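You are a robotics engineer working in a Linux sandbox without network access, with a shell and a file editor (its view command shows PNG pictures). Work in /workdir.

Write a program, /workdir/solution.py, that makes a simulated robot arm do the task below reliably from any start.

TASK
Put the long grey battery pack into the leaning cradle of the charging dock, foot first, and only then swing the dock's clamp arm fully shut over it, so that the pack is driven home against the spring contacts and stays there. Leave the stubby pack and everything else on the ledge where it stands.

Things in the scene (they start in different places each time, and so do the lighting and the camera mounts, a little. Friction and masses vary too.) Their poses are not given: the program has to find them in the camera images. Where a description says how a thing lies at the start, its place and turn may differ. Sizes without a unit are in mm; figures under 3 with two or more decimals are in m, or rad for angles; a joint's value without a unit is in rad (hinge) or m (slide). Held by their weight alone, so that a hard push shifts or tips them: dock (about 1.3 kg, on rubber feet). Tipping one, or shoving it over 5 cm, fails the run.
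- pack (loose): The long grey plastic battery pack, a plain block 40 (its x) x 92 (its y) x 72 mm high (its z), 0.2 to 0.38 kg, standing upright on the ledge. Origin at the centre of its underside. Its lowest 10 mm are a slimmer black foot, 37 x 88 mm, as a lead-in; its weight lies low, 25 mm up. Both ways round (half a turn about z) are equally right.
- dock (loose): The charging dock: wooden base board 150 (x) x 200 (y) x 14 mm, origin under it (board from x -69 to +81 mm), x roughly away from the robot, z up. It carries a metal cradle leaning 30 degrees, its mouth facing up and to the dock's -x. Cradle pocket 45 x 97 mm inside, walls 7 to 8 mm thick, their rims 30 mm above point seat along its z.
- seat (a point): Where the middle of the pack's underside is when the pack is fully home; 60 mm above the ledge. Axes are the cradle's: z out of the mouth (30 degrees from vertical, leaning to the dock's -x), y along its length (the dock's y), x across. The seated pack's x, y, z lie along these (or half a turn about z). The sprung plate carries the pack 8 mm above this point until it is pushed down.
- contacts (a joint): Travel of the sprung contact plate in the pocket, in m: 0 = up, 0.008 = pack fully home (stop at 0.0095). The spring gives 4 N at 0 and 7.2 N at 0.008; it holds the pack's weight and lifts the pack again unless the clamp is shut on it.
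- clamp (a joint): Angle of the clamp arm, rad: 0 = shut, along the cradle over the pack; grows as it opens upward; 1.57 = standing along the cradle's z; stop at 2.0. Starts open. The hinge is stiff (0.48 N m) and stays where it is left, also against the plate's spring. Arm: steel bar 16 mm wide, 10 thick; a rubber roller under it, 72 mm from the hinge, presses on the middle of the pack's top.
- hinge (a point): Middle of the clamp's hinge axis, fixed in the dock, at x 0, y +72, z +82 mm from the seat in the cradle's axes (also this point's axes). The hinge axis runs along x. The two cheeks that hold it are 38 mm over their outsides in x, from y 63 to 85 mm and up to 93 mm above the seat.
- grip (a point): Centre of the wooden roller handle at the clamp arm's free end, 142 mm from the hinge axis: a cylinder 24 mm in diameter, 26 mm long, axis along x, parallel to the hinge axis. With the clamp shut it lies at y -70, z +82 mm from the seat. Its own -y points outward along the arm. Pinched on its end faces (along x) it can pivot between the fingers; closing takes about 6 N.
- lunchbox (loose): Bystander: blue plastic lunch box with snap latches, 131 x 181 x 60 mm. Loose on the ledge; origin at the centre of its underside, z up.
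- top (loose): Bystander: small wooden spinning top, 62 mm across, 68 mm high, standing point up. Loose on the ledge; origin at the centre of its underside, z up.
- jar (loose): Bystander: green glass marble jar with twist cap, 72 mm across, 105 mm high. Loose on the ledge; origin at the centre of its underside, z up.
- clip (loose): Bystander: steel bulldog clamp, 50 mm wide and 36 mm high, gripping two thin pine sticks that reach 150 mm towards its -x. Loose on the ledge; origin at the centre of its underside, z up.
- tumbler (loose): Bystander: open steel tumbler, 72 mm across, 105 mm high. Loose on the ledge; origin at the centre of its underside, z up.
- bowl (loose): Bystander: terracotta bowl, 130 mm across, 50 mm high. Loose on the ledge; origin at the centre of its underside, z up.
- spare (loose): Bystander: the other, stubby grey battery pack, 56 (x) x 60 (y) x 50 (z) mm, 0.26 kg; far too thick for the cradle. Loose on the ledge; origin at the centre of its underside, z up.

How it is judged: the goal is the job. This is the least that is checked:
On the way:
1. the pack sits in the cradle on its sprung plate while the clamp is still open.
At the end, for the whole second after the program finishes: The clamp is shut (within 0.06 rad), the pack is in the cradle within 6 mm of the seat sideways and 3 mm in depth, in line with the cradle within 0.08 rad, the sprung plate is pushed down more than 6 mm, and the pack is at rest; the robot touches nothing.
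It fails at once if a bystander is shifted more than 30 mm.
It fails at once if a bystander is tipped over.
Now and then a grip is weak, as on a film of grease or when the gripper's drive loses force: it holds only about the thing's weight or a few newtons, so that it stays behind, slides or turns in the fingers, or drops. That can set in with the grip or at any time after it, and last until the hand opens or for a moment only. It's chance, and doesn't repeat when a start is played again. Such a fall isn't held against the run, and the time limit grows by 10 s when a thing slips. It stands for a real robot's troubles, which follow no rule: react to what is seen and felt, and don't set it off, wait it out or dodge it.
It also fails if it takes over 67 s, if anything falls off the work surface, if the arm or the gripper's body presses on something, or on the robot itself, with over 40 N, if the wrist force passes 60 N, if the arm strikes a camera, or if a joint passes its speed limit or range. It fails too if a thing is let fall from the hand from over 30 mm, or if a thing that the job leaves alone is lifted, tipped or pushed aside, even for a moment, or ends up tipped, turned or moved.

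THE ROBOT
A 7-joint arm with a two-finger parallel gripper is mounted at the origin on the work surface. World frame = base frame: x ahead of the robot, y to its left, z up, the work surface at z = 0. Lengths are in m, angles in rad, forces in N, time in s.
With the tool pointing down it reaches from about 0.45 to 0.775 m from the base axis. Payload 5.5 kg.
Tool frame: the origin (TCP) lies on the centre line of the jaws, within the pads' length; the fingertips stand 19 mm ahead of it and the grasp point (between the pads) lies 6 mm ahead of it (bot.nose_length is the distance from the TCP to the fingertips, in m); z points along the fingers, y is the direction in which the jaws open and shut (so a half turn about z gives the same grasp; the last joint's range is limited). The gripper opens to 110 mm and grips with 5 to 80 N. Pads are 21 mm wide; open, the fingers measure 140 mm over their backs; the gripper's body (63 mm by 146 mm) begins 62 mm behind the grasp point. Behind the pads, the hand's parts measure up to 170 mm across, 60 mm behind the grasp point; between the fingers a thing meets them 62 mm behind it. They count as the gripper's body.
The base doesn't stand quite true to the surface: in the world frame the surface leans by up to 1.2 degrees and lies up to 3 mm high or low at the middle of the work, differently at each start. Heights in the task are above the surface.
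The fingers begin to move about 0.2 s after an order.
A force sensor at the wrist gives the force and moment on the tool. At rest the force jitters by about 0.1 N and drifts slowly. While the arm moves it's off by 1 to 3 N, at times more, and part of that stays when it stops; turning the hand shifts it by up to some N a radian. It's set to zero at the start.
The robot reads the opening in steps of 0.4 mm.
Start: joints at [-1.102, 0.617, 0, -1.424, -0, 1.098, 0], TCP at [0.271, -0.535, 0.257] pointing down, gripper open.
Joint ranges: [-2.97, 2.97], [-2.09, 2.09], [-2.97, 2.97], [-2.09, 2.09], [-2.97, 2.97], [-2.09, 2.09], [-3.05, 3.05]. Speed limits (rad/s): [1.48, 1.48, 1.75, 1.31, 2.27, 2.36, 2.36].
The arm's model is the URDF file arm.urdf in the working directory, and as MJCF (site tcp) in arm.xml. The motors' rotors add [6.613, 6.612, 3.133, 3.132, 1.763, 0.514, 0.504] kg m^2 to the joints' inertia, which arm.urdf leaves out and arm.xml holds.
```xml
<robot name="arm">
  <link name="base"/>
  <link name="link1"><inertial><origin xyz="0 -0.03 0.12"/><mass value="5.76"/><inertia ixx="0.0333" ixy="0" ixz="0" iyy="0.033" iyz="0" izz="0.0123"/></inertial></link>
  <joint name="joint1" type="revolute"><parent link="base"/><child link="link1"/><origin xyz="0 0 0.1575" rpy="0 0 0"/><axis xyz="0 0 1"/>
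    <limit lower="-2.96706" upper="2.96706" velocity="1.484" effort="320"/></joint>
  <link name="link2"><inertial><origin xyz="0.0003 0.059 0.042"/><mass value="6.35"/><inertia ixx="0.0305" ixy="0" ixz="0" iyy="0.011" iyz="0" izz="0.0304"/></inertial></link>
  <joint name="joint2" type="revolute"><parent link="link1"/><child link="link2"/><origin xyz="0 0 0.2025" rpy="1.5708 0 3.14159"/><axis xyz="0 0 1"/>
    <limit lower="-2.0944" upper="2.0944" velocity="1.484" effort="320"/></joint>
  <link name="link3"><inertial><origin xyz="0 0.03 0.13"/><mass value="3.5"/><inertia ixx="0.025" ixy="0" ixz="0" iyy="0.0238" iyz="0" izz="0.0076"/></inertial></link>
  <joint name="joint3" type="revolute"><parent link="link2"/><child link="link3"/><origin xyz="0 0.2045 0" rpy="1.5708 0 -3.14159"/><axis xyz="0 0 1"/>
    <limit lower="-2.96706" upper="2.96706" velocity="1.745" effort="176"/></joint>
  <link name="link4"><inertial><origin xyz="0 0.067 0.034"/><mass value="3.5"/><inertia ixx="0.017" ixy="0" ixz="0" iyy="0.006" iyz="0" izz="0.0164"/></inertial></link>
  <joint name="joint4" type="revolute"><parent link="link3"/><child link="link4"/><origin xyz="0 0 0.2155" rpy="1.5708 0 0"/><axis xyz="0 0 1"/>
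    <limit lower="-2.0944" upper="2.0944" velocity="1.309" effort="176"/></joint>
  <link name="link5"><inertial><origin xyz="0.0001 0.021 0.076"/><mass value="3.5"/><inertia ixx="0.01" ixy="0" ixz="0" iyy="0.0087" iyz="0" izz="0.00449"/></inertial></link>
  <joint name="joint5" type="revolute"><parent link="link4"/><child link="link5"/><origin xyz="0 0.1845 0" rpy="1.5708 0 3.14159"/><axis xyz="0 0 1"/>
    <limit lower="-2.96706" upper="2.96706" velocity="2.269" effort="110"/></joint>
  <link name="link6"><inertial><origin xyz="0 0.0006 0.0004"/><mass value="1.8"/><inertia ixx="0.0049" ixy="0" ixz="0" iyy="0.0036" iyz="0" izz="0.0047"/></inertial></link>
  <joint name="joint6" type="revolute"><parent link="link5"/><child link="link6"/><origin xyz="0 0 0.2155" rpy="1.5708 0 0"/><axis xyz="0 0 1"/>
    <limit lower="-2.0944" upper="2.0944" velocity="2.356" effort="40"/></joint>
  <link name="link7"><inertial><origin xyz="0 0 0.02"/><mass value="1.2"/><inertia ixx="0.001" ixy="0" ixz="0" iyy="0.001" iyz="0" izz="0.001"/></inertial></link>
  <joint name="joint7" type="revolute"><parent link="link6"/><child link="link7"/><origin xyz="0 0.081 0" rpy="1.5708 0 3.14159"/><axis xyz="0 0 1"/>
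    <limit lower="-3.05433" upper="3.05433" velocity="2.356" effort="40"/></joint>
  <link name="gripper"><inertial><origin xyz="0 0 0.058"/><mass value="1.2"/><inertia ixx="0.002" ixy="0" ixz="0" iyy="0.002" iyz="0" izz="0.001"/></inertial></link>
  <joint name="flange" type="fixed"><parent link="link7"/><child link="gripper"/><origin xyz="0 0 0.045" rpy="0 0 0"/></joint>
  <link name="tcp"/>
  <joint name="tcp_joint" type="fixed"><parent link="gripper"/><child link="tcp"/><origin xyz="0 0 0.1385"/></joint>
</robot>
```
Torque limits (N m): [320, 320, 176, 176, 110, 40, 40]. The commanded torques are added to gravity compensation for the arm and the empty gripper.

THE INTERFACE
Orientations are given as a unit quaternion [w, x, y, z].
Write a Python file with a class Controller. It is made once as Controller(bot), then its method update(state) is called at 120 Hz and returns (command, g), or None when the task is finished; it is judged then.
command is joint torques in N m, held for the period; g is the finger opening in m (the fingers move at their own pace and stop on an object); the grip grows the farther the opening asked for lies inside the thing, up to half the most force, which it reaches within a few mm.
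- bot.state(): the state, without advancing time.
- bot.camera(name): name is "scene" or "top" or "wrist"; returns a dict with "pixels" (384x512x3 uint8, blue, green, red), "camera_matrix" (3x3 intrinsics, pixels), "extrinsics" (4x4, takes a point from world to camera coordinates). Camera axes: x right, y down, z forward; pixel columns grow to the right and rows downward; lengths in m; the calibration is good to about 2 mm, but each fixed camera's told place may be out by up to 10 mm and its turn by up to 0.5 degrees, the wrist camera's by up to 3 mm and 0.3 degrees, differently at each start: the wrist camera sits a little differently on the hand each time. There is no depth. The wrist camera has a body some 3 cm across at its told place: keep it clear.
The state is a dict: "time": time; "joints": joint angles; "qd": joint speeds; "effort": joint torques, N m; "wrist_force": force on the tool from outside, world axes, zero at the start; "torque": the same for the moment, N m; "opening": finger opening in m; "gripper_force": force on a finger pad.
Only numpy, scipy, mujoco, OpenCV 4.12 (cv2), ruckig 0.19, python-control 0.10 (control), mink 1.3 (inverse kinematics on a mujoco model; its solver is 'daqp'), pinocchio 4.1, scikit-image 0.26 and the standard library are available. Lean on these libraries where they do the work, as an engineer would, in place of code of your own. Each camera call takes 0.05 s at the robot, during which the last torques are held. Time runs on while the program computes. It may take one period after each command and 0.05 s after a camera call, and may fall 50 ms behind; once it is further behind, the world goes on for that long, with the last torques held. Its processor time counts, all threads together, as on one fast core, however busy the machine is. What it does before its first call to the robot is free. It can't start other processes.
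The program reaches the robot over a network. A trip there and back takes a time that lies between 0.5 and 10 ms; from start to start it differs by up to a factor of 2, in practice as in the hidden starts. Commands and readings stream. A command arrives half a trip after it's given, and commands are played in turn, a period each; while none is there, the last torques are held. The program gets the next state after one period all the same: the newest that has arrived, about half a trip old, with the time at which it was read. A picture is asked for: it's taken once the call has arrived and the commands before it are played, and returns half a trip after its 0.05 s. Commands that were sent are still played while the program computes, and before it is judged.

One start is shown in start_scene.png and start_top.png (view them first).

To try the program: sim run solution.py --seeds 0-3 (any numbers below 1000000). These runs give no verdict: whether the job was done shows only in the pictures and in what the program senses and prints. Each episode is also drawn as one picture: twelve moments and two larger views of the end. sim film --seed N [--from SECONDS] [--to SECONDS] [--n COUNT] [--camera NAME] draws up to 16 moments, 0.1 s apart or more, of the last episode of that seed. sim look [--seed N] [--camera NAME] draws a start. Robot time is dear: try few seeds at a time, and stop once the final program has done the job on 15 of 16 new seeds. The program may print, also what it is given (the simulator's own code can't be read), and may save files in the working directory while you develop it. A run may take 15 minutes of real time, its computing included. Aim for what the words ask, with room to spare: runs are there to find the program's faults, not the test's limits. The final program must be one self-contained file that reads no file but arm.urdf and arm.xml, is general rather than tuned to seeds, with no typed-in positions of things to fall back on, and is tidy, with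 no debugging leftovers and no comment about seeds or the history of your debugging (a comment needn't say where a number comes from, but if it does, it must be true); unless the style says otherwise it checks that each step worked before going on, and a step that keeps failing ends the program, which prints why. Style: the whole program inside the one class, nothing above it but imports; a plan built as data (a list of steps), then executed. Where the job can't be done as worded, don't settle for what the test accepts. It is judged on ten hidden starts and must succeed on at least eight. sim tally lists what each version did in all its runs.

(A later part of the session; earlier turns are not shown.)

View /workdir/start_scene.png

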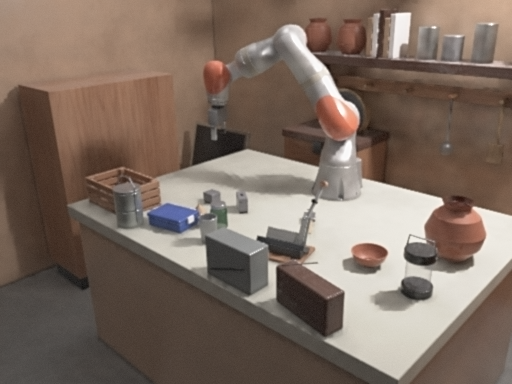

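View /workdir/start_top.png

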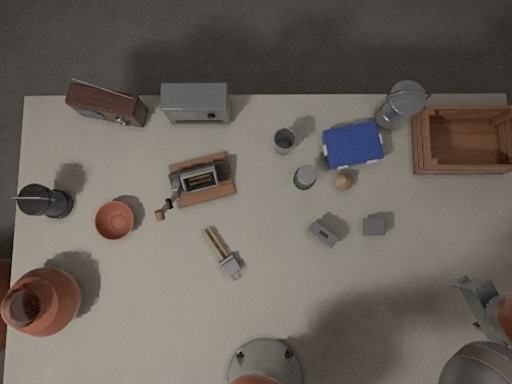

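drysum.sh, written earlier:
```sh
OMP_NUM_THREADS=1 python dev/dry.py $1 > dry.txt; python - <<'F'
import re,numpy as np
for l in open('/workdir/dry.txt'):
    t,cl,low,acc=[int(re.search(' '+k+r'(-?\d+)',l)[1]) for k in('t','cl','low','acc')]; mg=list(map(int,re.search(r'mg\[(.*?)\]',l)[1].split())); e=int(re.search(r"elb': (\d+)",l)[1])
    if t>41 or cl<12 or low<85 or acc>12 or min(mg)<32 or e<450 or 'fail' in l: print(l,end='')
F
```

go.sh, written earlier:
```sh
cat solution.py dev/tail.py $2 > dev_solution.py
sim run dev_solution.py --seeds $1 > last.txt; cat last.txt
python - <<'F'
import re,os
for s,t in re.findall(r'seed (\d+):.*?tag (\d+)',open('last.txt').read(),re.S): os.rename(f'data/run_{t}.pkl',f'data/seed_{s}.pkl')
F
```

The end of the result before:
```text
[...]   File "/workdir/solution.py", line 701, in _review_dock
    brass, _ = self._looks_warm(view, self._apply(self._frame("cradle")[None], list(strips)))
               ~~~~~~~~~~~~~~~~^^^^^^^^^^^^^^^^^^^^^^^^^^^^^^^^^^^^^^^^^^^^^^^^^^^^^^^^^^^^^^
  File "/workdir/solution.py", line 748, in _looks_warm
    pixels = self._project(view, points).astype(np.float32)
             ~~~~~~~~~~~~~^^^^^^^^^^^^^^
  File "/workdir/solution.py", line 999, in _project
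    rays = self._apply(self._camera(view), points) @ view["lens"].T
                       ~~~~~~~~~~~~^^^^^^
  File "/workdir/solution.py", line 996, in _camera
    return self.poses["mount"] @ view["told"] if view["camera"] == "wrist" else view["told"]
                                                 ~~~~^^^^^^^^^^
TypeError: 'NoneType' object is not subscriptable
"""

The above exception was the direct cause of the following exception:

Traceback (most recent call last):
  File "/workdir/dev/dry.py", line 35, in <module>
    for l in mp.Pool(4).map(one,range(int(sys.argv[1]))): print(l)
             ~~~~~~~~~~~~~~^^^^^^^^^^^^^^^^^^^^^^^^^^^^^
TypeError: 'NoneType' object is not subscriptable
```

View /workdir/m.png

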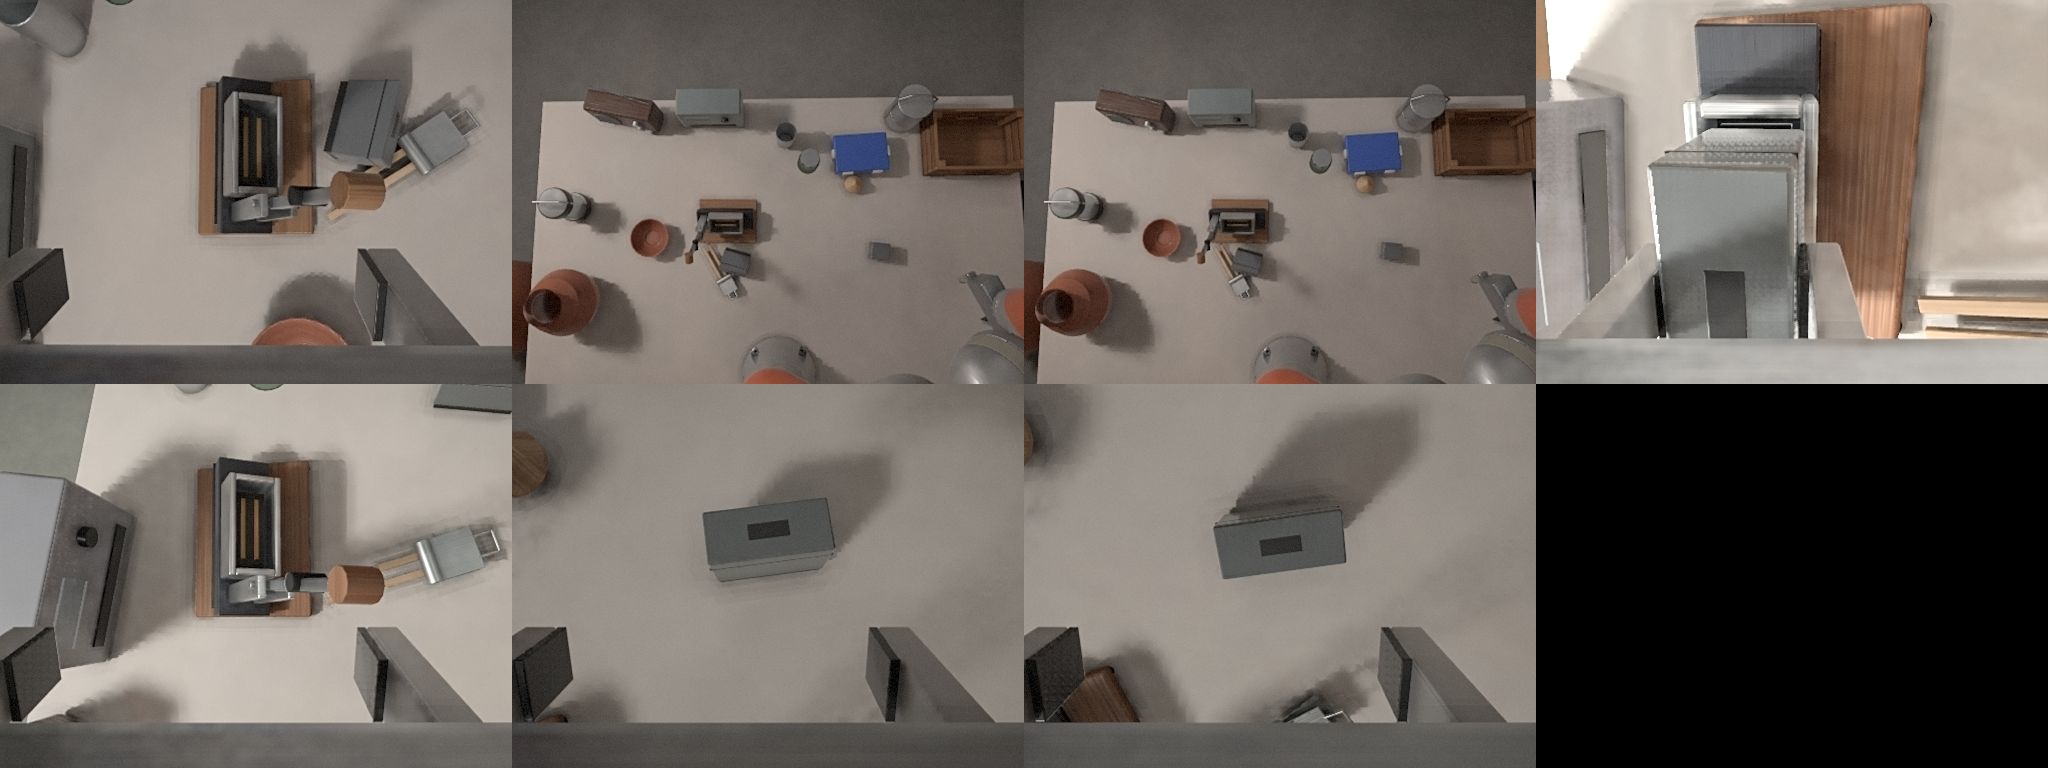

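```bash
cd /workdir; PYTHONPATH=dev python - <<'E'
from ed import F
f=F()
f.rep("HOVER_HEIGHT = 0.075","HOVER_HEIGHT = 0.088"); f.rep("CARRY_HEIGHT = 0.125","CARRY_HEIGHT = 0.135")
f.fn('_view','''
    def _view(self, target, distance, lean, tilt, turn):
        """Takes a wrist picture of a frame's origin from its z, leant to -x and tilted to +y."""
        yield from self._rise()
        aim = self._pose(turn=(0, np.pi - 0.17, 0)) @ self._pose(-self.CAMERA_PLACE)
        for further, change in itertools.product((0, 0.08, 0.16), sorted(np.linspace(-0.8, 0.8, 41), key=abs)):
            tool = (target @ self._pose(turn=(0, change - lean, 0)) @ self._pose(turn=(-tilt, 0, 0))
                    @ self._pose((0, 0, distance + further), (0, 0, turn)) @ aim)
            if self._in_reach(tool, 0.005) and self._clamp_clearance(tool) > 0.02:
                yield from self._swing_to(self._joints_for(tool))
                return (yield from self._shoot("wrist"))
        raise RuntimeError("no place to look from")
''')
f.rep("((-0.065, -0.018, -0.117), 0, 0.025)","(self.CAMERA_PLACE, 0, 0.025)")
f.rep("    OPEN = 0.11\n","    CAMERA_PLACE = np.array([-0.065, -0.018, -0.117])  # roughly, in the tool frame\n    OPEN = 0.11\n")
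f.rep('''            if self._in_reach(self._raised(grasp, 0.07)):
                break
''','''            if self._in_reach(self._raised(grasp, 0.07)) and self._clamp_clearance(grasp) > 0:
                break
        else:
            raise RuntimeError("the fallen pack lies out of reach")
        # The hand can tilt 1.1 rad over the ledge; the pack's low weight rights it from there.
''')
f.s=f.s.replace("self._check_hold(0.028)","self._check_hold()"); f.rep("def _check_hold(self, tolerance)","def _check_hold(self, tolerance=np.inf)")
f.rep("        yield from self._move_to(entry, 0.05, limit=8)\n",'''        if self._height_over(entry) > self.RIM_HEIGHT - self.ENTRY_HEIGHT - 0.003:  # not slid in already
            yield from self._move_to(entry, 0.05, limit=8)
''')
f.rep('''        shortfall = (self._tool() - home)[:3, 3] @ self._frame("cradle")[:3, 2]
        self._require(shortfall < 0.009''','''        self._require(self._height_over(home) < 0.009''')
f.rep('''    def _upright(''','''    def _height_over(self, pose):
        return (self._tool() - pose)[:3, 3] @ self._frame("cradle")[:3, 2]

    def _upright(''')
f.rep("if self._tool()[2, 3] < entry[2, 3]:","if self._height_over(entry) < 0:")
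f.rep("self._move_to(entry, 0.1, limit=8)","self._move_to(entry, 0.12, limit=8)")
f.fn('_check_seating','''
    def _check_seating(self):
        if self.holding:
            yield from self._put_back()
            raise RuntimeError("the pack had to be put back")
        for tilt in (0.2, -0.3):
            view = yield from self._review_dock(0.44, lean=0.2, tilt=tilt)
            cradle = self._frame("cradle")
            self.poses["pack"] = cradle @ self._pose((-0.002, 0, self.PLATE_HEIGHT))
            free = {"pack": [0.002, 0.003, 0.005, 0.02, 0.02, 0.02]}
            match = yield from self._refine([view], self.PACK, free, (5, 3, 2))
            seated = np.linalg.inv(cradle) @ self.poses["pack"]
            askew = Rotation.from_matrix(seated[:3, :3]).magnitude()
            offset = np.linalg.norm(seated[:3, 3] - (0, 0, self.PLATE_HEIGHT))
            if min(match.values()) > 0.6 and askew < 0.1 and offset < 0.006:
                return
        raise RuntimeError("the pack is not sitting on the plate")
''')
f.save()
f=F('dev/dry.py'); f.rep("    def _find_clamp","    def _looks_warm(s,*a): return np.zeros(3),0\n    def _find_clamp"); f.save()
E
python -m pyflakes solution.py; sh dev/drysum.sh 300; sed -n 1,480p solution.py
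```

```text
11 [0.51 0.13 0.07] [ 0.34 -0.36  2.92] a1.54 t35 cl30 low81 v0.75 acc7 mg[ 35 563  29] {'elb': 581, 'tc': 24.5, 'tilt': 37, 'sw': [52, 45, 0.03]} 
44 [ 0.51  0.06 -0.06] [ 0.61 -0.36  2.69] a1.58 t36 cl28 low78 v0.75 acc7 mg[ 36 378  29] {'elb': 470, 'tc': 25.6, 'tilt': 40, 'sw': [69, 43, 0.03]} 
184 [0.48 0.16 0.25] [ 0.54 -0.11  0.75] a1.70 t36 cl27 low84 v0.75 acc7 mg[ 40 377  29] {'elb': 541, 'tc': 25.4, 'tilt': 34, 'sw': [74, 49, 0.04]} 
230 [0.48 0.14 0.27] [ 0.62 -0.26  2.91] a1.99 t37 cl15 low84 v0.75 acc7 mg[ 41 311 427] {'elb': 510, 'tc': 25.4, 'tilt': 34, 'sw': [-92, -40, 0.04]} 
289 [ 0.51 -0.01 -0.24] [ 0.57 -0.39  2.12] a1.54 t35 cl28 low78 v0.75 acc7 mg[ 35 554  29] {'elb': 548, 'tc': 24.4, 'tilt': 40, 'sw': [57, 44, 0.03]} 
import contextlib
import itertools

import cv2
import mink
import mujoco
import numpy as np
import ruckig
from scipy.interpolate import BPoly, CubicSpline
from scipy.linalg import eigh
from scipy.optimize import least_squares
from scipy.spatial.transform import Rotation


class Controller:
    """Seats the long battery pack in the dock's cradle and shuts the clamp on it.

    Steps and motions are generators that yield once per control period. A step
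    that finds it has not worked raises RuntimeError. Poses are 4x4 matrices.
    """

    # Step, the method that does it, and the step to go on from if it fails.
    PLAN = [
        ("survey", "_survey", "survey"),
        ("measure dock", "_measure_dock", "survey"),
        ("measure pack", "_measure_pack", "measure pack"),
        ("stand pack up", "_stand_pack_up", "measure pack"),
        ("pick pack", "_pick_pack", "measure pack"),
        ("carry pack", "_carry_pack", "check seating"),
        ("insert pack", "_insert_pack", "check seating"),
        ("check seating", "_check_seating", "measure pack"),
        ("shut clamp", "_shut_clamp", "check clamp"),
        ("check clamp", "_check_clamp", "shut clamp"),
    ]
    TRIES = 4

    DT = 1 / 120
    SPEED_LIMITS = np.array([1.48, 1.48, 1.75, 1.31, 2.27, 2.36, 2.36])
    TORQUE_LIMITS = np.array([320, 320, 176, 176, 110, 40, 40])
    BANDWIDTH = 22.0
    SOFT_STIFFNESS = np.array([1000, 1000, 1000, 80, 80, 80])
    SHOULDER = np.array([0, 0, 0.36])
    WRIST_BEHIND_TCP = 0.2645
    WRIST_REACH = (0.425, 0.80)  # shoulder to wrist, inside the elbow's range
    GRASP_AHEAD = 0.006
    CAMERA_PLACE = np.array([-0.065, -0.018, -0.117])  # roughly, in the tool frame
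    OPEN = 0.11

    PACK_SIZE = np.array([0.040, 0.092, 0.072])
    FOOT_HALF_WIDTH = 0.0185
    GRASP_HEIGHT = 0.053
    CARRY_HEIGHT = 0.135
    LEAN = np.radians(30)
    SEAT_HEIGHT = 0.060
    PLATE_HEIGHT = 0.008
    RIM_HEIGHT = 0.030
    ENTRY_HEIGHT = 0.036
    HOVER_HEIGHT = 0.088
    HINGE = (0, 0.072, 0.082)
    CLAMP_LENGTH = 0.142
    HANDLE_LENGTH = 0.026
    PINCH_FORCE = 9.0
    JAW_STIFFNESS = 40e3

    # Each body as rounded boxes in mm: centre, half size, edge radius, the axes
    # whose edges are tracked, and how the part stands out from its background.
    SHAPES = {
        "dock": [((6, 0, 7), (75, 100, 7), 3, "xy", "warm")],
        "cradle": [
            ((8, 0, 8.3), (2.6, 35, 0), 0, "xy", "warm"),  # contact strips
            ((-8, 0, 8.3), (2.6, 35, 0), 0, "xy", "warm"),
            ((15.5, 74, 42), (3.5, 11, 51), 2, "xyz", "any"),  # hinge cheeks
            ((-15.5, 74, 42), (3.5, 11, 51), 2, "xyz", "any"),
            ((26.5, 0, 10), (4, 56, 20), 0, "", "any"),  # walls
            ((-26.5, 0, 10), (4, 56, 20), 0, "", "any"),
            ((0, 52.5, 10), (30, 4, 20), 0, "", "any"),
            ((0, -52.5, 10), (30, 4, 20), 0, "", "any"),
            ((0, 2, -22), (38, 99, 13), 0, "", "any"),  # bed
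        ],
        "clamp": [
            ((0, -67, 0), (8, 63, 5), 1.5, "y", "any"),  # bar
            ((0, -72, -3), (14, 7, 7), 7, "x", "any"),  # roller
            ((0, -142, 0), (13, 12, 12), 12, "x", "any"),  # handle
        ],
        "pack": [
            ((0, 0, 41), (20, 46, 31), 1.5, "xyz", "any"),
            ((0, 0, 5), (18.5, 44, 5), 1, "xy", "dark"),  # foot
            ((0, 0, 55.5), (20.3, 46.3, 0), 0, "x", "dark"),  # seam
            ((0, 0, 72.2), (6, 15, 0), 0, "y", "any"),  # sides of the label
        ],
        "label": [((0, 0, 72.2), (6, 15, 0), 0, "x", "any")],  # its ends
        "left pad": [((0, 1.2, 5.3), (10.4, 1.4, 13.2), 0, "xyz", "dark")],
        "right pad": [((0, -1.2, 5.3), (10.4, 1.4, 13.2), 0, "xyz", "dark")],
    }
    PACK = ["pack", "label"]

    def __init__(self, bot):
        cv2.setNumThreads(1)
        self.bot = bot
        self.model = mujoco.MjModel.from_xml_path("arm.xml")
        self.model.opt.gravity[:] = 0
        self.model.jnt_range[4:] *= 0.96
        self.data = mujoco.MjData(self.model)
        self.ik_state = mink.Configuration(self.model)
        self.ik_tool = mink.FrameTask("tcp", "site", 1.0, 0.3)
        self.ik_posture = mink.PostureTask(self.model, np.array([0, 0, 0.012, 0, 0.008, 0, 0]))
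        self.ik_posture.set_target(np.zeros(7))
        self.ik_limits = [mink.ConfigurationLimit(self.model, min_distance_from_limits=0.03)]
        self.edges = {body: self._sample_edges(parts) for body, parts in self.SHAPES.items()}

        # Estimated poses. The mount corrects the wrist camera's told pose, the
        # clamp is relative to its hinge, and a held pack relative to the tool.
        self.poses = {name: np.eye(4) for name in ("mount", "dock", "clamp", "pack")}
        self.holding = False
        self.pinching = False
        self.pack_guesses = []
        self.pick_place = None
        self.overview = None

        self.state = bot.state()
        self.home = np.array(self.state["joints"])
        self.q, self.qd, self.qdd = self.home.copy(), np.zeros(7), np.zeros(7)
        self.load_torque = np.zeros(7)
        self.force = np.zeros(3)
        self.jaws = self.OPEN
        self.soft = False
        self.coasting = False
        self.program = self._execute(self.PLAN)

    def update(self, state):
        self.state = state
        self.force = self.force + 0.15 * (state["wrist_force"] - self.force)
        try:
            next(self.program)
        except StopIteration:
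            return None
        return self._servo(), self.jaws

    def _execute(self, plan):
        names = [name for name, _, _ in plan]
        failures = dict.fromkeys(names, 0)
        index = 0
        while index < len(plan):
            name, method, fallback = plan[index]
            try:
                yield from getattr(self, method)()
                index += 1
            except RuntimeError as reason:
                failures[name] += 1
                if failures[name] == self.TRIES:
                    print(f"Giving up: '{name}' failed {self.TRIES} times: {reason}")
                    return
                print(f"{self.state['time']:.1f} s: '{name}' failed: {reason}; next: '{fallback}'")
                self._stiffen()
                index = names.index(fallback)
        print("Done: the pack is home and the clamp is shut.")

    # ---------------------------------------------------------------- steps

    def _survey(self):
        yield from self._look_from_above()
        score, self.poses["dock"] = yield from self._spot_dock(self.overview)
        self._require(score > 0.05, "no dock in the top picture")
        self.pack_guesses = yield from self._spot_packs([self.overview])

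    def _measure_dock(self):
        views = [(yield from self._view_dock(0.42, lean=0.25, tilt=0.0, turn=0.0))]
        score, self.poses["dock"] = yield from self._spot_dock(views[0], self.poses["dock"])
        self._require(score > 0.05, "no dock under the wrist camera")
        views.append((yield from self._view_dock(0.44, lean=0.35, tilt=0.2)))
        views.append((yield from self._view_dock(0.40, lean=0.3, tilt=-0.45)))

        pads = ["left pad", "right pad"]
        yield from self._find_mount(views, pads)
        yield from self._refine(views, ["dock"], {"dock": [0.01] * 3 + [0, 0, 0.1]}, (10, 6))
        free = {"mount": [0.002] * 3 + [0.003] * 3, "dock": [0.005] * 3 + [0.01] * 3}
        yield from self._refine(views, pads + ["dock", "cradle"], free, (5, 3))
        yield from self._find_clamp(views)
        free["clamp"] = [0, 0, 0, 0.1, 0, 0]
        match = yield from self._refine(views, pads + ["dock", "cradle", "clamp"], free, (3, 2))
        self._require(min(match.values()) > 0.5, "the dock's model does not match the pictures")

    def _measure_pack(self):
        if self.holding:
            yield from self._put_back()
        if not self.pack_guesses:
            yield from self._look_from_above()
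            self.pack_guesses = yield from self._spot_packs([self.overview])
            self._require(self.pack_guesses, "no pack in the top picture")
        guess = self.pack_guesses.pop(0)
        views = [(yield from self._view_pack(guess, 0.3)), (yield from self._view_pack(guess, -0.2))]
        found = yield from self._spot_packs(views, guess)
        self._require(found, "no pack under the wrist camera")
        self.poses["pack"] = found[0]
        free = {"pack": [0.01] * 3 + ([0.01, 0.01, 0.1] if self._upright() else [0.1] * 3)}
        match = yield from self._refine(views, self.PACK, free, (8, 5, 3, 2))
        self._require(match["pack"] > 0.55, "the pack's model does not match the pictures")

    def _stand_pack_up(self):
        """Takes a pack that has fallen on its side by its ends and turns it onto its foot."""
        if self._upright():
            return
        across = self.poses["pack"] @ self._pose(turn=(0, 0, -np.pi / 2))
        for tilt in sorted(np.arange(1.1, 1.7, 0.05), key=lambda tilt: abs(tilt - 1.4)):
            grasp = self._hand_pose(across, (0, 0.004, 0.04), tilt)
            if self._in_reach(self._raised(grasp, 0.07)) and self._clamp_clearance(grasp) > 0:
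                break
        else:
            raise RuntimeError("the fallen pack lies out of reach")
        # The hand can tilt 1.1 rad over the ledge; the pack's low weight rights it from there.
        turned = self._pose((0, 0, self.FOOT_HALF_WIDTH * (tilt - 1.1)), (tilt - 1.1, 0, 0))
        place, above = yield from self._free_place(turned @ np.linalg.inv(across) @ grasp)
        yield from self._swing_to(self._joints_for(self._raised(grasp, 0.11)))
        yield from self._move_to(grasp, 0.12, limit=6)
        yield from self._grip_pack(self.PACK_SIZE[1])
        try:
            yield from self._move_to(self._raised(grasp, 0.15), 0.25)
            yield from self._swing_to(above)
            yield from self._move_to(self._raised(place, 0.015), 0.2, limit=10)
        except RuntimeError:
            if self.holding:
                yield from self._set_down(self._raised(self._tool(), 0.03 - self._tool()[2, 3]))
            raise
        yield from self._set_down(place)
        yield from self._measure_pack()
        self._require(self._upright(), "the pack fell over again")

    def _pick_pack(self):
        self.pack_guesses = [self.poses["pack"]]
        yield from self._brace()
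        self.pick_place, grasp, above = self._choose_grasp()
        self.poses["pack"] = self.pick_place
        self.jaws = self.PACK_SIZE[0] + 0.018
        yield from self._swing_to(above)
        yield from self._move_to(grasp, 0.15, limit=10)
        yield from self._grip_pack(self.PACK_SIZE[0])
        yield from self._move_to(self._raised(grasp, 0.012), 0.06)
        yield from self._check_hold(0.003)
        yield from self._move_to(self._raised(grasp, self.CARRY_HEIGHT), 0.2)

    def _carry_pack(self):
        hover, _, _ = self._insertion_poses()
        yield from self._swing_to(self._joints_for(hover))
        yield from self._check_hold()

    def _insert_pack(self):
        _, entry, _ = self._insertion_poses()
        yield from self._move_to(entry, 0.12, limit=8)
        yield from self._check_hold()
        _, entry, home = self._insertion_poses()
        if self._height_over(entry) > self.RIM_HEIGHT - self.ENTRY_HEIGHT - 0.003:  # not slid in already
            yield from self._move_to(entry, 0.05, limit=8)
        self.soft = True
        yield from self._move_to(home, 0.035, limit=12)
        yield from self._wait(0.2)
        self._require(self._height_over(home) < 0.009, "the pack stopped short of the plate")
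        yield from self._release(0.1)
        yield from self._move_to(self._raised(self._tool(), 0.06), 0.15)

    def _check_seating(self):
        if self.holding:
            yield from self._put_back()
            raise RuntimeError("the pack had to be put back")
        for tilt in (0.2, -0.3):
            view = yield from self._review_dock(0.44, lean=0.2, tilt=tilt)
            cradle = self._frame("cradle")
            self.poses["pack"] = cradle @ self._pose((-0.002, 0, self.PLATE_HEIGHT))
            free = {"pack": [0.002, 0.003, 0.005, 0.02, 0.02, 0.02]}
            match = yield from self._refine([view], self.PACK, free, (5, 3, 2))
            seated = np.linalg.inv(cradle) @ self.poses["pack"]
            askew = Rotation.from_matrix(seated[:3, :3]).magnitude()
            offset = np.linalg.norm(seated[:3, 3] - (0, 0, self.PLATE_HEIGHT))
            if min(match.values()) > 0.6 and askew < 0.1 and offset < 0.006:
                return
        raise RuntimeError("the pack is not sitting on the plate")

    def _shut_clamp(self):
        yield from self._brace()
        arc = self._plan_swing()
        approach = self._backed_off(arc[0], 0.05)
        self.jaws = self.HANDLE_LENGTH + 0.04
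        yield from self._swing_to(self._joints_for(approach))
        yield from self._move_to(arc[0], 0.1, limit=8)
        self.soft = True
        try:
            yield from self._pinch_handle()
            yield from self._follow(arc[:-2], 0.1, limit=14)
            self.jaws -= self.PINCH_FORCE / self.JAW_STIFFNESS
            yield from self._follow(arc[-3:], 0.022, limit=9, expect_touch=True)
            yield from self._wait(0.2)
        except RuntimeError:
            yield from self._leave_handle(0.075)
            raise
        yield from self._leave_handle(0.05)

    def _check_clamp(self):
        """With the pack under it, the clamp can only be shut if the pack is home."""
        yield from self._review_dock(0.42, lean=0.0, tilt=-0.45)
        angle = self._clamp_angle()
        self._require(angle < 0.02, f"the clamp is still open by {angle:.2f} rad")

    # ------------------------------------------------------------- handling

    def _grip_pack(self, width):
        yield from self._set_jaws(width - 0.02)
        if abs(self.state["opening"] - width) > 0.003 or self.state["gripper_force"] < 20:
            yield from self._release(width + 0.018)
            raise RuntimeError("the fingers got no firm hold on the pack")
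        self.poses["pack"] = np.linalg.inv(self._tool()) @ self.poses["pack"]
        self.holding = True

    def _check_hold(self, tolerance=np.inf):
        """Measures the pack in the hand; fails if it has moved beyond tolerance."""
        before = self.poses["pack"]
        view = yield from self._shoot("wrist")
        for turn in (None, 0, 0.1, -0.1, 0.2, -0.2):
            if turn is not None:
                yield from self._find_held_pack(view, turn)
            free = {"pack": [0.001, 0.002, 0.002, 0.003 if turn is None else 0.02, 0, 0]}
            match = yield from self._refine([view], self.PACK, free, (5, 4))
            if min(match.values()) > (0.82 if turn is None else 0.6):
                shift = np.linalg.norm((self.poses["pack"] - before)[:3, 3])
                self._require(shift < tolerance, f"the pack has slipped by {1000 * shift:.0f} mm")
                return
            self.poses["pack"] = before
        self._require(not self._lost_grip(), "the pack slipped out of the fingers")
        raise RuntimeError("the pack is not in its place in the fingers")

    def _lost_grip(self):
        """Notices when the pack or the handle has left the fingers."""
        if self.holding and self.state["opening"] < self.jaws + 0.01:
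            self.holding, self.pack_guesses = False, []
            return True
        return self.pinching and self.state["gripper_force"] < 1

    def _put_back(self):
        """Stands the held pack where it was picked, to be gripped afresh."""
        place = self.pick_place @ np.linalg.inv(self.poses["pack"])
        if np.linalg.norm((self._tool() - place)[:2, 3]) > 0.02:
            hover, entry, _ = self._insertion_poses()
            if self._height_over(entry) < 0:
                yield from self._move_to(entry, 0.05)
            yield from self._move_to(hover, 0.15)
            yield from self._swing_to(self._joints_for(self._raised(place, self.CARRY_HEIGHT)))
            yield from self._move_to(self._raised(place, 0.03), 0.15, limit=10)
        yield from self._set_down(place)

    def _set_down(self, place):
        width = self.state["opening"]
        self.soft = True
        yield from self._move_to(self._raised(place, -0.01), 0.018, limit=4, expect_touch=True)
        yield from self._release(width + 0.018)
        yield from self._move_to(self._raised(self._tool(), 0.08), 0.2)

    def _release(self, opening):
        if self.holding:
            self.holding, self.pack_guesses = False, [self._tool() @ self.poses["pack"]]
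        yield from self._set_jaws(min(opening, self.OPEN))
        self._stiffen()

    def _pinch_handle(self):
        """Pinches lightly, so that the handle can pivot between the pads."""
        yield from self._set_jaws(self.HANDLE_LENGTH + 0.004)
        yield from self._set_jaws(self.HANDLE_LENGTH - self.PINCH_FORCE / self.JAW_STIFFNESS)
        for _ in range(4):
            yield from self._wait(0.1)
            excess = self.state["gripper_force"] - self.PINCH_FORCE
            if abs(excess) < 2:
                break
            yield from self._set_jaws(self.jaws + excess / self.JAW_STIFFNESS)
        self._require(self.state["gripper_force"] > 4, "the fingers got no hold on the handle")
        self.pinching = True

    def _leave_handle(self, distance):
        """Lets go and withdraws, taking the clamp to stay where the hand is."""
        hinge = self._frame("cradle") @ self._pose(self.HINGE)
        _, y, z = self._apply(np.linalg.inv(hinge) @ self._tool(), (0, 0, self.GRASP_AHEAD))
        self.poses["clamp"] = self._pose(turn=(-np.arctan2(z, -y), 0, 0))
        self.q, self.pinching = np.array(self.state["joints"]), False
        yield from self._release(self.HANDLE_LENGTH + 0.04)
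        yield from self._move_to(self._backed_off(self._tool(), distance), 0.12)

    def _set_jaws(self, opening):
        self.jaws = opening
        yield from self._wait(0.3)
        for _ in range(15):
            before = self.state["opening"]
            yield from self._wait(0.08)
            if abs(self.state["opening"] - before) < 0.0005:
                return

    # ------------------------------------------------------------- planning

    def _hand_pose(self, frame, point, tilt):
        """Tool pose with the jaws along the frame's x, coming from its z tilted towards its y."""
        down = np.array([[0, 1, 0, 0], [1, 0, 0, 0], [0, 0, -1, self.GRASP_AHEAD], [0, 0, 0, 1]])
        return frame @ self._pose(point, (-tilt, 0, 0)) @ down

    def _in_reach(self, tool, margin=0.0):
        wrist = self._apply(tool, (0, 0, -self.WRIST_BEHIND_TCP))
        near, far = self.WRIST_REACH
        return near + margin < np.linalg.norm(wrist - self.SHOULDER) < far

    def _backed_off(self, tool, distance):
        """The pose withdrawn along the fingers, and rolled about the jaws if the elbow needs it."""
        poses = [self._raised(tool @ self._pose((0, 0, -distance), (0, roll, 0)), 0.01)
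                 for roll in sorted(np.linspace(-0.6, 0.6, 61), key=abs)]
        pose = next(filter(self._in_reach, poses), None)
        self._require(pose is not None, "no room to withdraw the hand")
        return pose

    def _pocket_pose(self, in_hand, height):
        """Tool pose that has the pack's lowest edge at a height above the seat, and its slack.

        Near the base the elbow cannot fold enough for the cradle's full lean. The
        pocket's play lets the pack go in more upright, by the angle called slack.
        """
        cradle, to_tool = self._frame("cradle"), np.linalg.inv(in_hand)
        engaged = max(self.RIM_HEIGHT - height, 0)
        for slack in np.arange(0, self.LEAN, 0.01):
            origin = (-0.55 * engaged * slack, 0, height + self.FOOT_HALF_WIDTH * slack)
            tool = cradle @ self._pose(origin, (0, slack, 0)) @ to_tool
            if self._in_reach(tool):
                break
        return tool, slack

    def _insertion_poses(self):
        """Tool poses with the pack above the cradle, at its mouth, and pressed onto the plate."""
        heights = (self.HOVER_HEIGHT, self.ENTRY_HEIGHT, self.PLATE_HEIGHT - 0.005)
        return [self._pocket_pose(self.poses["pack"], height)[0] for height in heights]

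    def _clamp_clearance(self, tool):
        """Gap between the clamp arm and the hand: body, camera, wrist and fingers."""
        bar = np.outer(np.linspace(0, self.CLAMP_LENGTH, 15), (0, -1, 0))
        bar = self._apply(np.linalg.inv(tool) @ self._frame("clamp"), bar)
        solids = [((0, 0, -0.097), (0.032, 0.085, 0.042), 0), (self.CAMERA_PLACE, 0, 0.025),
                  ((0, 0, -0.183), 0, 0.06), ((0, 0, -self.WRIST_BEHIND_TCP), 0, 0.08),
                  ((0, 0, -0.02), (0.012, 0.075, 0.039), 0)]
        return min(np.linalg.norm(np.maximum(abs(bar - centre) - half, 0), axis=1).min() - radius
                   for centre, half, radius in solids) - 0.012

    def _choose_grasp(self):
        """The most upright grasp that can be reached and inserted.

        Returns the pack's pose taken the way round it will go in, the tool's pose
        and the joints above that.
        """
        options = []
        for tilt in np.linspace(-0.7, 0.5, 25):
            hand = self._hand_pose(np.eye(4), (0, 0, self.GRASP_HEIGHT), tilt)
            home, slack = self._pocket_pose(np.linalg.inv(hand), self.PLATE_HEIGHT)
            entry, _ = self._pocket_pose(np.linalg.inv(hand), self.ENTRY_HEIGHT)
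            packs = [self.poses["pack"] @ self._pose(turn=(0, 0, turn)) for turn in (0, np.pi)]
            packs = [pack for pack in packs if self._in_reach(self._raised(pack @ hand, 0.05))]
            if packs and min(self._clamp_clearance(home), self._clamp_clearance(entry)) > 0.018:
                cost = tilt ** 2 + 3 * slack ** 2 + 20 * max(slack - 0.19, 0)
                options.append((cost, hand, entry, packs))
        self._require(options, "no grasp suits both the pack and the cradle")
        _, hand, entry, packs = min(options, key=lambda option: option[0])
        goal = self._joints_for(entry)
        choices = []
        for pack in packs:
            with contextlib.suppress(RuntimeError):
                above = self._joints_for(self._raised(pack @ hand, 0.085))
                self._joints_for(pack @ hand, above)
                cost = abs(above - goal).max() + 2 * (abs(above[6]) > 2.9)
                choices.append((cost, pack, pack @ hand, above))
        self._require(choices, "the pack is out of reach")
        return min(choices, key=lambda choice: choice[0])[1:]

    def _free_place(self, hand):
        """A bare patch of ledge for the pack and the low hand: the tool's pose, and joints above it."""
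        def bareness(mean):
            return -mean("x edge", -100, 100, -70, 290) - mean("y edge", -100, 100, -70, 290)

        choices = []
        for yaw in np.arange(0, 2 * np.pi, 0.4):
            hits = yield from self._scan(self.overview, 0.03, self.poses["pack"], 0.2, 0.3, [yaw], bareness)
            score, spot = hits[0]
            if self._in_reach(spot @ hand) and self._clamp_clearance(spot @ hand) > 0.1:
```

```bash
cd /workdir; sed -i 's/        self.model.jnt_range\[4:\] \*= 0.96/&  # keeps the wrist off its stops/; s/^    JAW_STIFFNESS = 40e3/&  # grip force per metre asked for inside a thing/' solution.py; sh dev/go.sh 6,9,20,21; for s in 6 9 20 21; do echo; python dev/show.py $s | grep -E "tilt|'cradle'|'pack'|\{'clamp" | tail -n +3 | cut -c1-230; done; ls -t pics | head -4
```

```text
seed 6: ran (36.6 s, 0.33 s of it while the program computed)
  peaks (forces smoothed over 0.04 s; joint_speed as a share of its limit): {'wrist_N': 17.59, 'joint_speed': 0.75}
  printed:
    tag 60488942
    Done: the pack is home and the clamp is shut.
seed 9: ran (39.73 s, 1.09 s of it while the program computed)
  peaks (forces smoothed over 0.04 s; joint_speed as a share of its limit): {'wrist_N': 28.55, 'joint_speed': 0.75}
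  printed:
    tag 61745365
    12.5 s: 'pick pack' failed: the hand met an unexpected force; next: 'measure pack'
    13.0 s: 'measure pack' failed: the hand met an unexpected force; next: 'measure pack'
    22.6 s: 'pick pack' failed: the hand met an unexpected force; next: 'measure pack'
    28.4 s: 'pick pack' failed: the hand met an unexpected force; next: 'measure pack'
    29.0 s: 'measure pack' failed: the hand met an unexpected force; next: 'measure pack'
    Giving up: 'pick pack' failed 4 times: the hand met an unexpected force
seed 20: ran (36.56 s, 0.49 s of it while the program computed)
  peaks (forces smoothed over 0.04 s; joint_speed as a share of its limit): {'wrist_N': 23.43, 'joint_speed': 0.75}
  printed:
    tag 61375373
    Done: the pack is home and the clamp is shut.
seed 21: ran (35.65 s, 0.47 s of it while the program computed)
  peaks (forces smoothed over 0.04 s; joint_speed as a share of its limit): {'wrist_N': 20.34, 'joint_speed': 0.75}
  printed:
    tag 61637372
    Done: the pack is home and the clamp is shut.
seed 6 drawn, picture: /workdir/pics/film_28_6.png
seed 9 drawn, picture: /workdir/pics/film_28_9.png
seed 20 drawn, picture: /workdir/pics/film_28_20.png
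seed 21 drawn, picture: /workdir/pics/film_28_21.png
4 run

7.56 {'left pad': 0.99, 'right pad': 0.99, 'dock': 1.0, 'cradle': 0.9, 'clamp': 0.8} mount [ 0.84  0.97 -0.16 -0.08 -0.07 -0.05] dock [484.57 154.19   4.22   0.23   0.79  -4.27] clamp [   0.      0.      0.   -111.75    0.      0.
10.48 {'pack': 0.81, 'label': 1.0} pack [ 467.25 -106.17    3.06   -0.02   -0.25  154.82] 
10.53 tilt -11.5 slack 7.4
13.67 {'pack': 0.94, 'label': 1.0} pack [  10.85    0.1    57.8  -168.52    0.01   90.  ] 
16.32 {'pack': 0.97, 'label': 1.0} pack [  10.87    0.11   57.79 -168.5     0.01   90.  ] 
17.59 {'pack': 0.97, 'label': 1.0} pack [  10.71    0.05   57.44 -168.48    0.01   90.  ] 
23.06 {'dock': 0.99, 'cradle': 0.5} dock [484.49 154.61   4.22   0.23   0.8   -4.44] 
23.21 {'clamp': 0.78} clamp [   0.      0.      0.   -111.03    0.      0.  ] 
23.36 {'pack': 0.75, 'label': 1.0} pack [481.11 153.97  68.38   1.07 -30.53  -4.53] [-1.6  -0.64  5.67  0.82 -1.32  0.05]
35.15 {'dock': 0.93, 'cradle': 0.46} dock [484.4  154.45   4.22   0.23   0.79  -4.31] 
35.30 {'clamp': 0.88} clamp [0.   0.   0.   0.19 0.   0.  ] 

7.62 {'left pad': 0.91, 'right pad': 0.99, 'dock': 1.0, 'cradle': 0.97, 'clamp': 0.85} mount [ 0.79  0.94  0.95  0.13  0.06 -0.06] dock [555.57 123.65  -2.36  -0.06   0.7    9.45] clamp [   0.      0.      0.   -108.56    0.      
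10.68 {'pack': 0.95, 'label': 1.0} pack [613.31 -91.92  -0.76   0.62  -0.59 143.11] 
10.73 tilt -2.9 slack 3.4
20.80 {'pack': 0.94, 'label': 1.0} pack [613.36 -91.85  -0.7    0.55  -0.61 143.16] 
20.85 tilt -2.9 slack 3.4
26.65 {'pack': 0.86, 'label': 1.0} pack [614.84 -89.95  -0.6   -1.13  -0.54 143.26] 
26.70 tilt -2.9 slack 3.4
36.66 {'pack': 0.93, 'label': 1.0} pack [613.35 -91.78  -0.65   0.54  -0.64 143.14] 
36.71 tilt -2.9 slack 3.4

7.38 {'left pad': 0.99, 'right pad': 1.0, 'dock': 1.0, 'cradle': 0.95, 'clamp': 0.82} mount [-0.09  0.03  0.89 -0.23 -0.03 -0.08] dock [630.37  27.78   1.27  -0.54  -0.7    0.77] clamp [  0.     0.     0.   -92.38   0.     0.  ] 
10.46 {'pack': 0.87, 'label': 1.0} pack [ 394.36 -221.73    1.86   -0.45   -0.2    63.76] 
10.51 tilt 2.9 slack 0.0
14.24 {'pack': 0.94, 'label': 1.0} pack [ -2.48  -0.06  58.66 177.01  -0.    90.  ] 
17.68 {'pack': 0.92, 'label': 1.0} pack [ -2.91  -0.43  57.91 176.93  -0.    90.  ] 
18.95 {'pack': 0.98, 'label': 1.0} pack [ -3.02  -0.21  58.24 176.77  -0.    90.  ] 
24.27 {'dock': 1.0, 'cradle': 0.49} dock [630.23  27.69   1.27  -0.55  -0.7    0.81] 
24.42 {'clamp': 0.8} clamp [  0.     0.     0.   -92.35   0.     0.  ] 
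24.57 {'pack': 0.87, 'label': 1.0} pack [624.25  27.76  66.61  -0.66 -31.51   1.25] [-1.78 -0.46  7.28  0.04 -0.81  0.1 ]
35.11 {'dock': 0.95, 'cradle': 0.48} dock [629.8   27.82   1.26  -0.55  -0.7    0.81] 
35.26 {'clamp': 0.83} clamp [0.   0.   0.   0.04 0.   0.  ] 

7.29 {'left pad': 0.99, 'right pad': 0.93, 'dock': 1.0, 'cradle': 0.96, 'clamp': 0.84} mount [-0.73 -0.3   1.03  0.    0.21 -0.01] dock [699.22  88.14  -1.91  -0.63   0.81 -14.24] clamp [  0.     0.     0.   -95.19   0.     0.  ] 
9.99 {'pack': 0.84, 'label': 1.0} pack [ 555.14 -131.29    3.16    0.61   -0.54  130.28] 
10.04 tilt 2.9 slack 0.0
13.22 {'pack': 0.97, 'label': 1.0} pack [ -2.79  -0.25  58.57 176.89  -0.01  90.  ] 
15.85 {'pack': 0.94, 'label': 1.0} pack [ -2.94  -0.33  58.45 176.79  -0.01  90.  ] 
17.11 {'pack': 0.92, 'label': 1.0} pack [ -3.09  -0.43  58.26 176.71  -0.01  90.  ] 
22.68 {'dock': 1.0, 'cradle': 0.46} dock [699.13  87.92  -1.91  -0.63   0.81 -14.13] 
22.82 {'clamp': 0.83} clamp [  0.     0.     0.   -95.27   0.     0.  ] 
22.98 {'pack': 0.75, 'label': 1.0} pack [695.27  89.29  63.66  -0.45 -30.29 -14.17] [-1.57 -0.33  7.27  0.07 -1.1  -0.36]
34.20 {'dock': 0.93, 'cradle': 0.46} dock [698.73  88.16  -1.91  -0.63   0.81 -14.21] 
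34.35 {'clamp': 0.8} clamp [ 0.    0.    0.   -0.04  0.    0.  ] 
film_28_21.png
film_28_20.png
film_28_9.png
film_28_6.png
```

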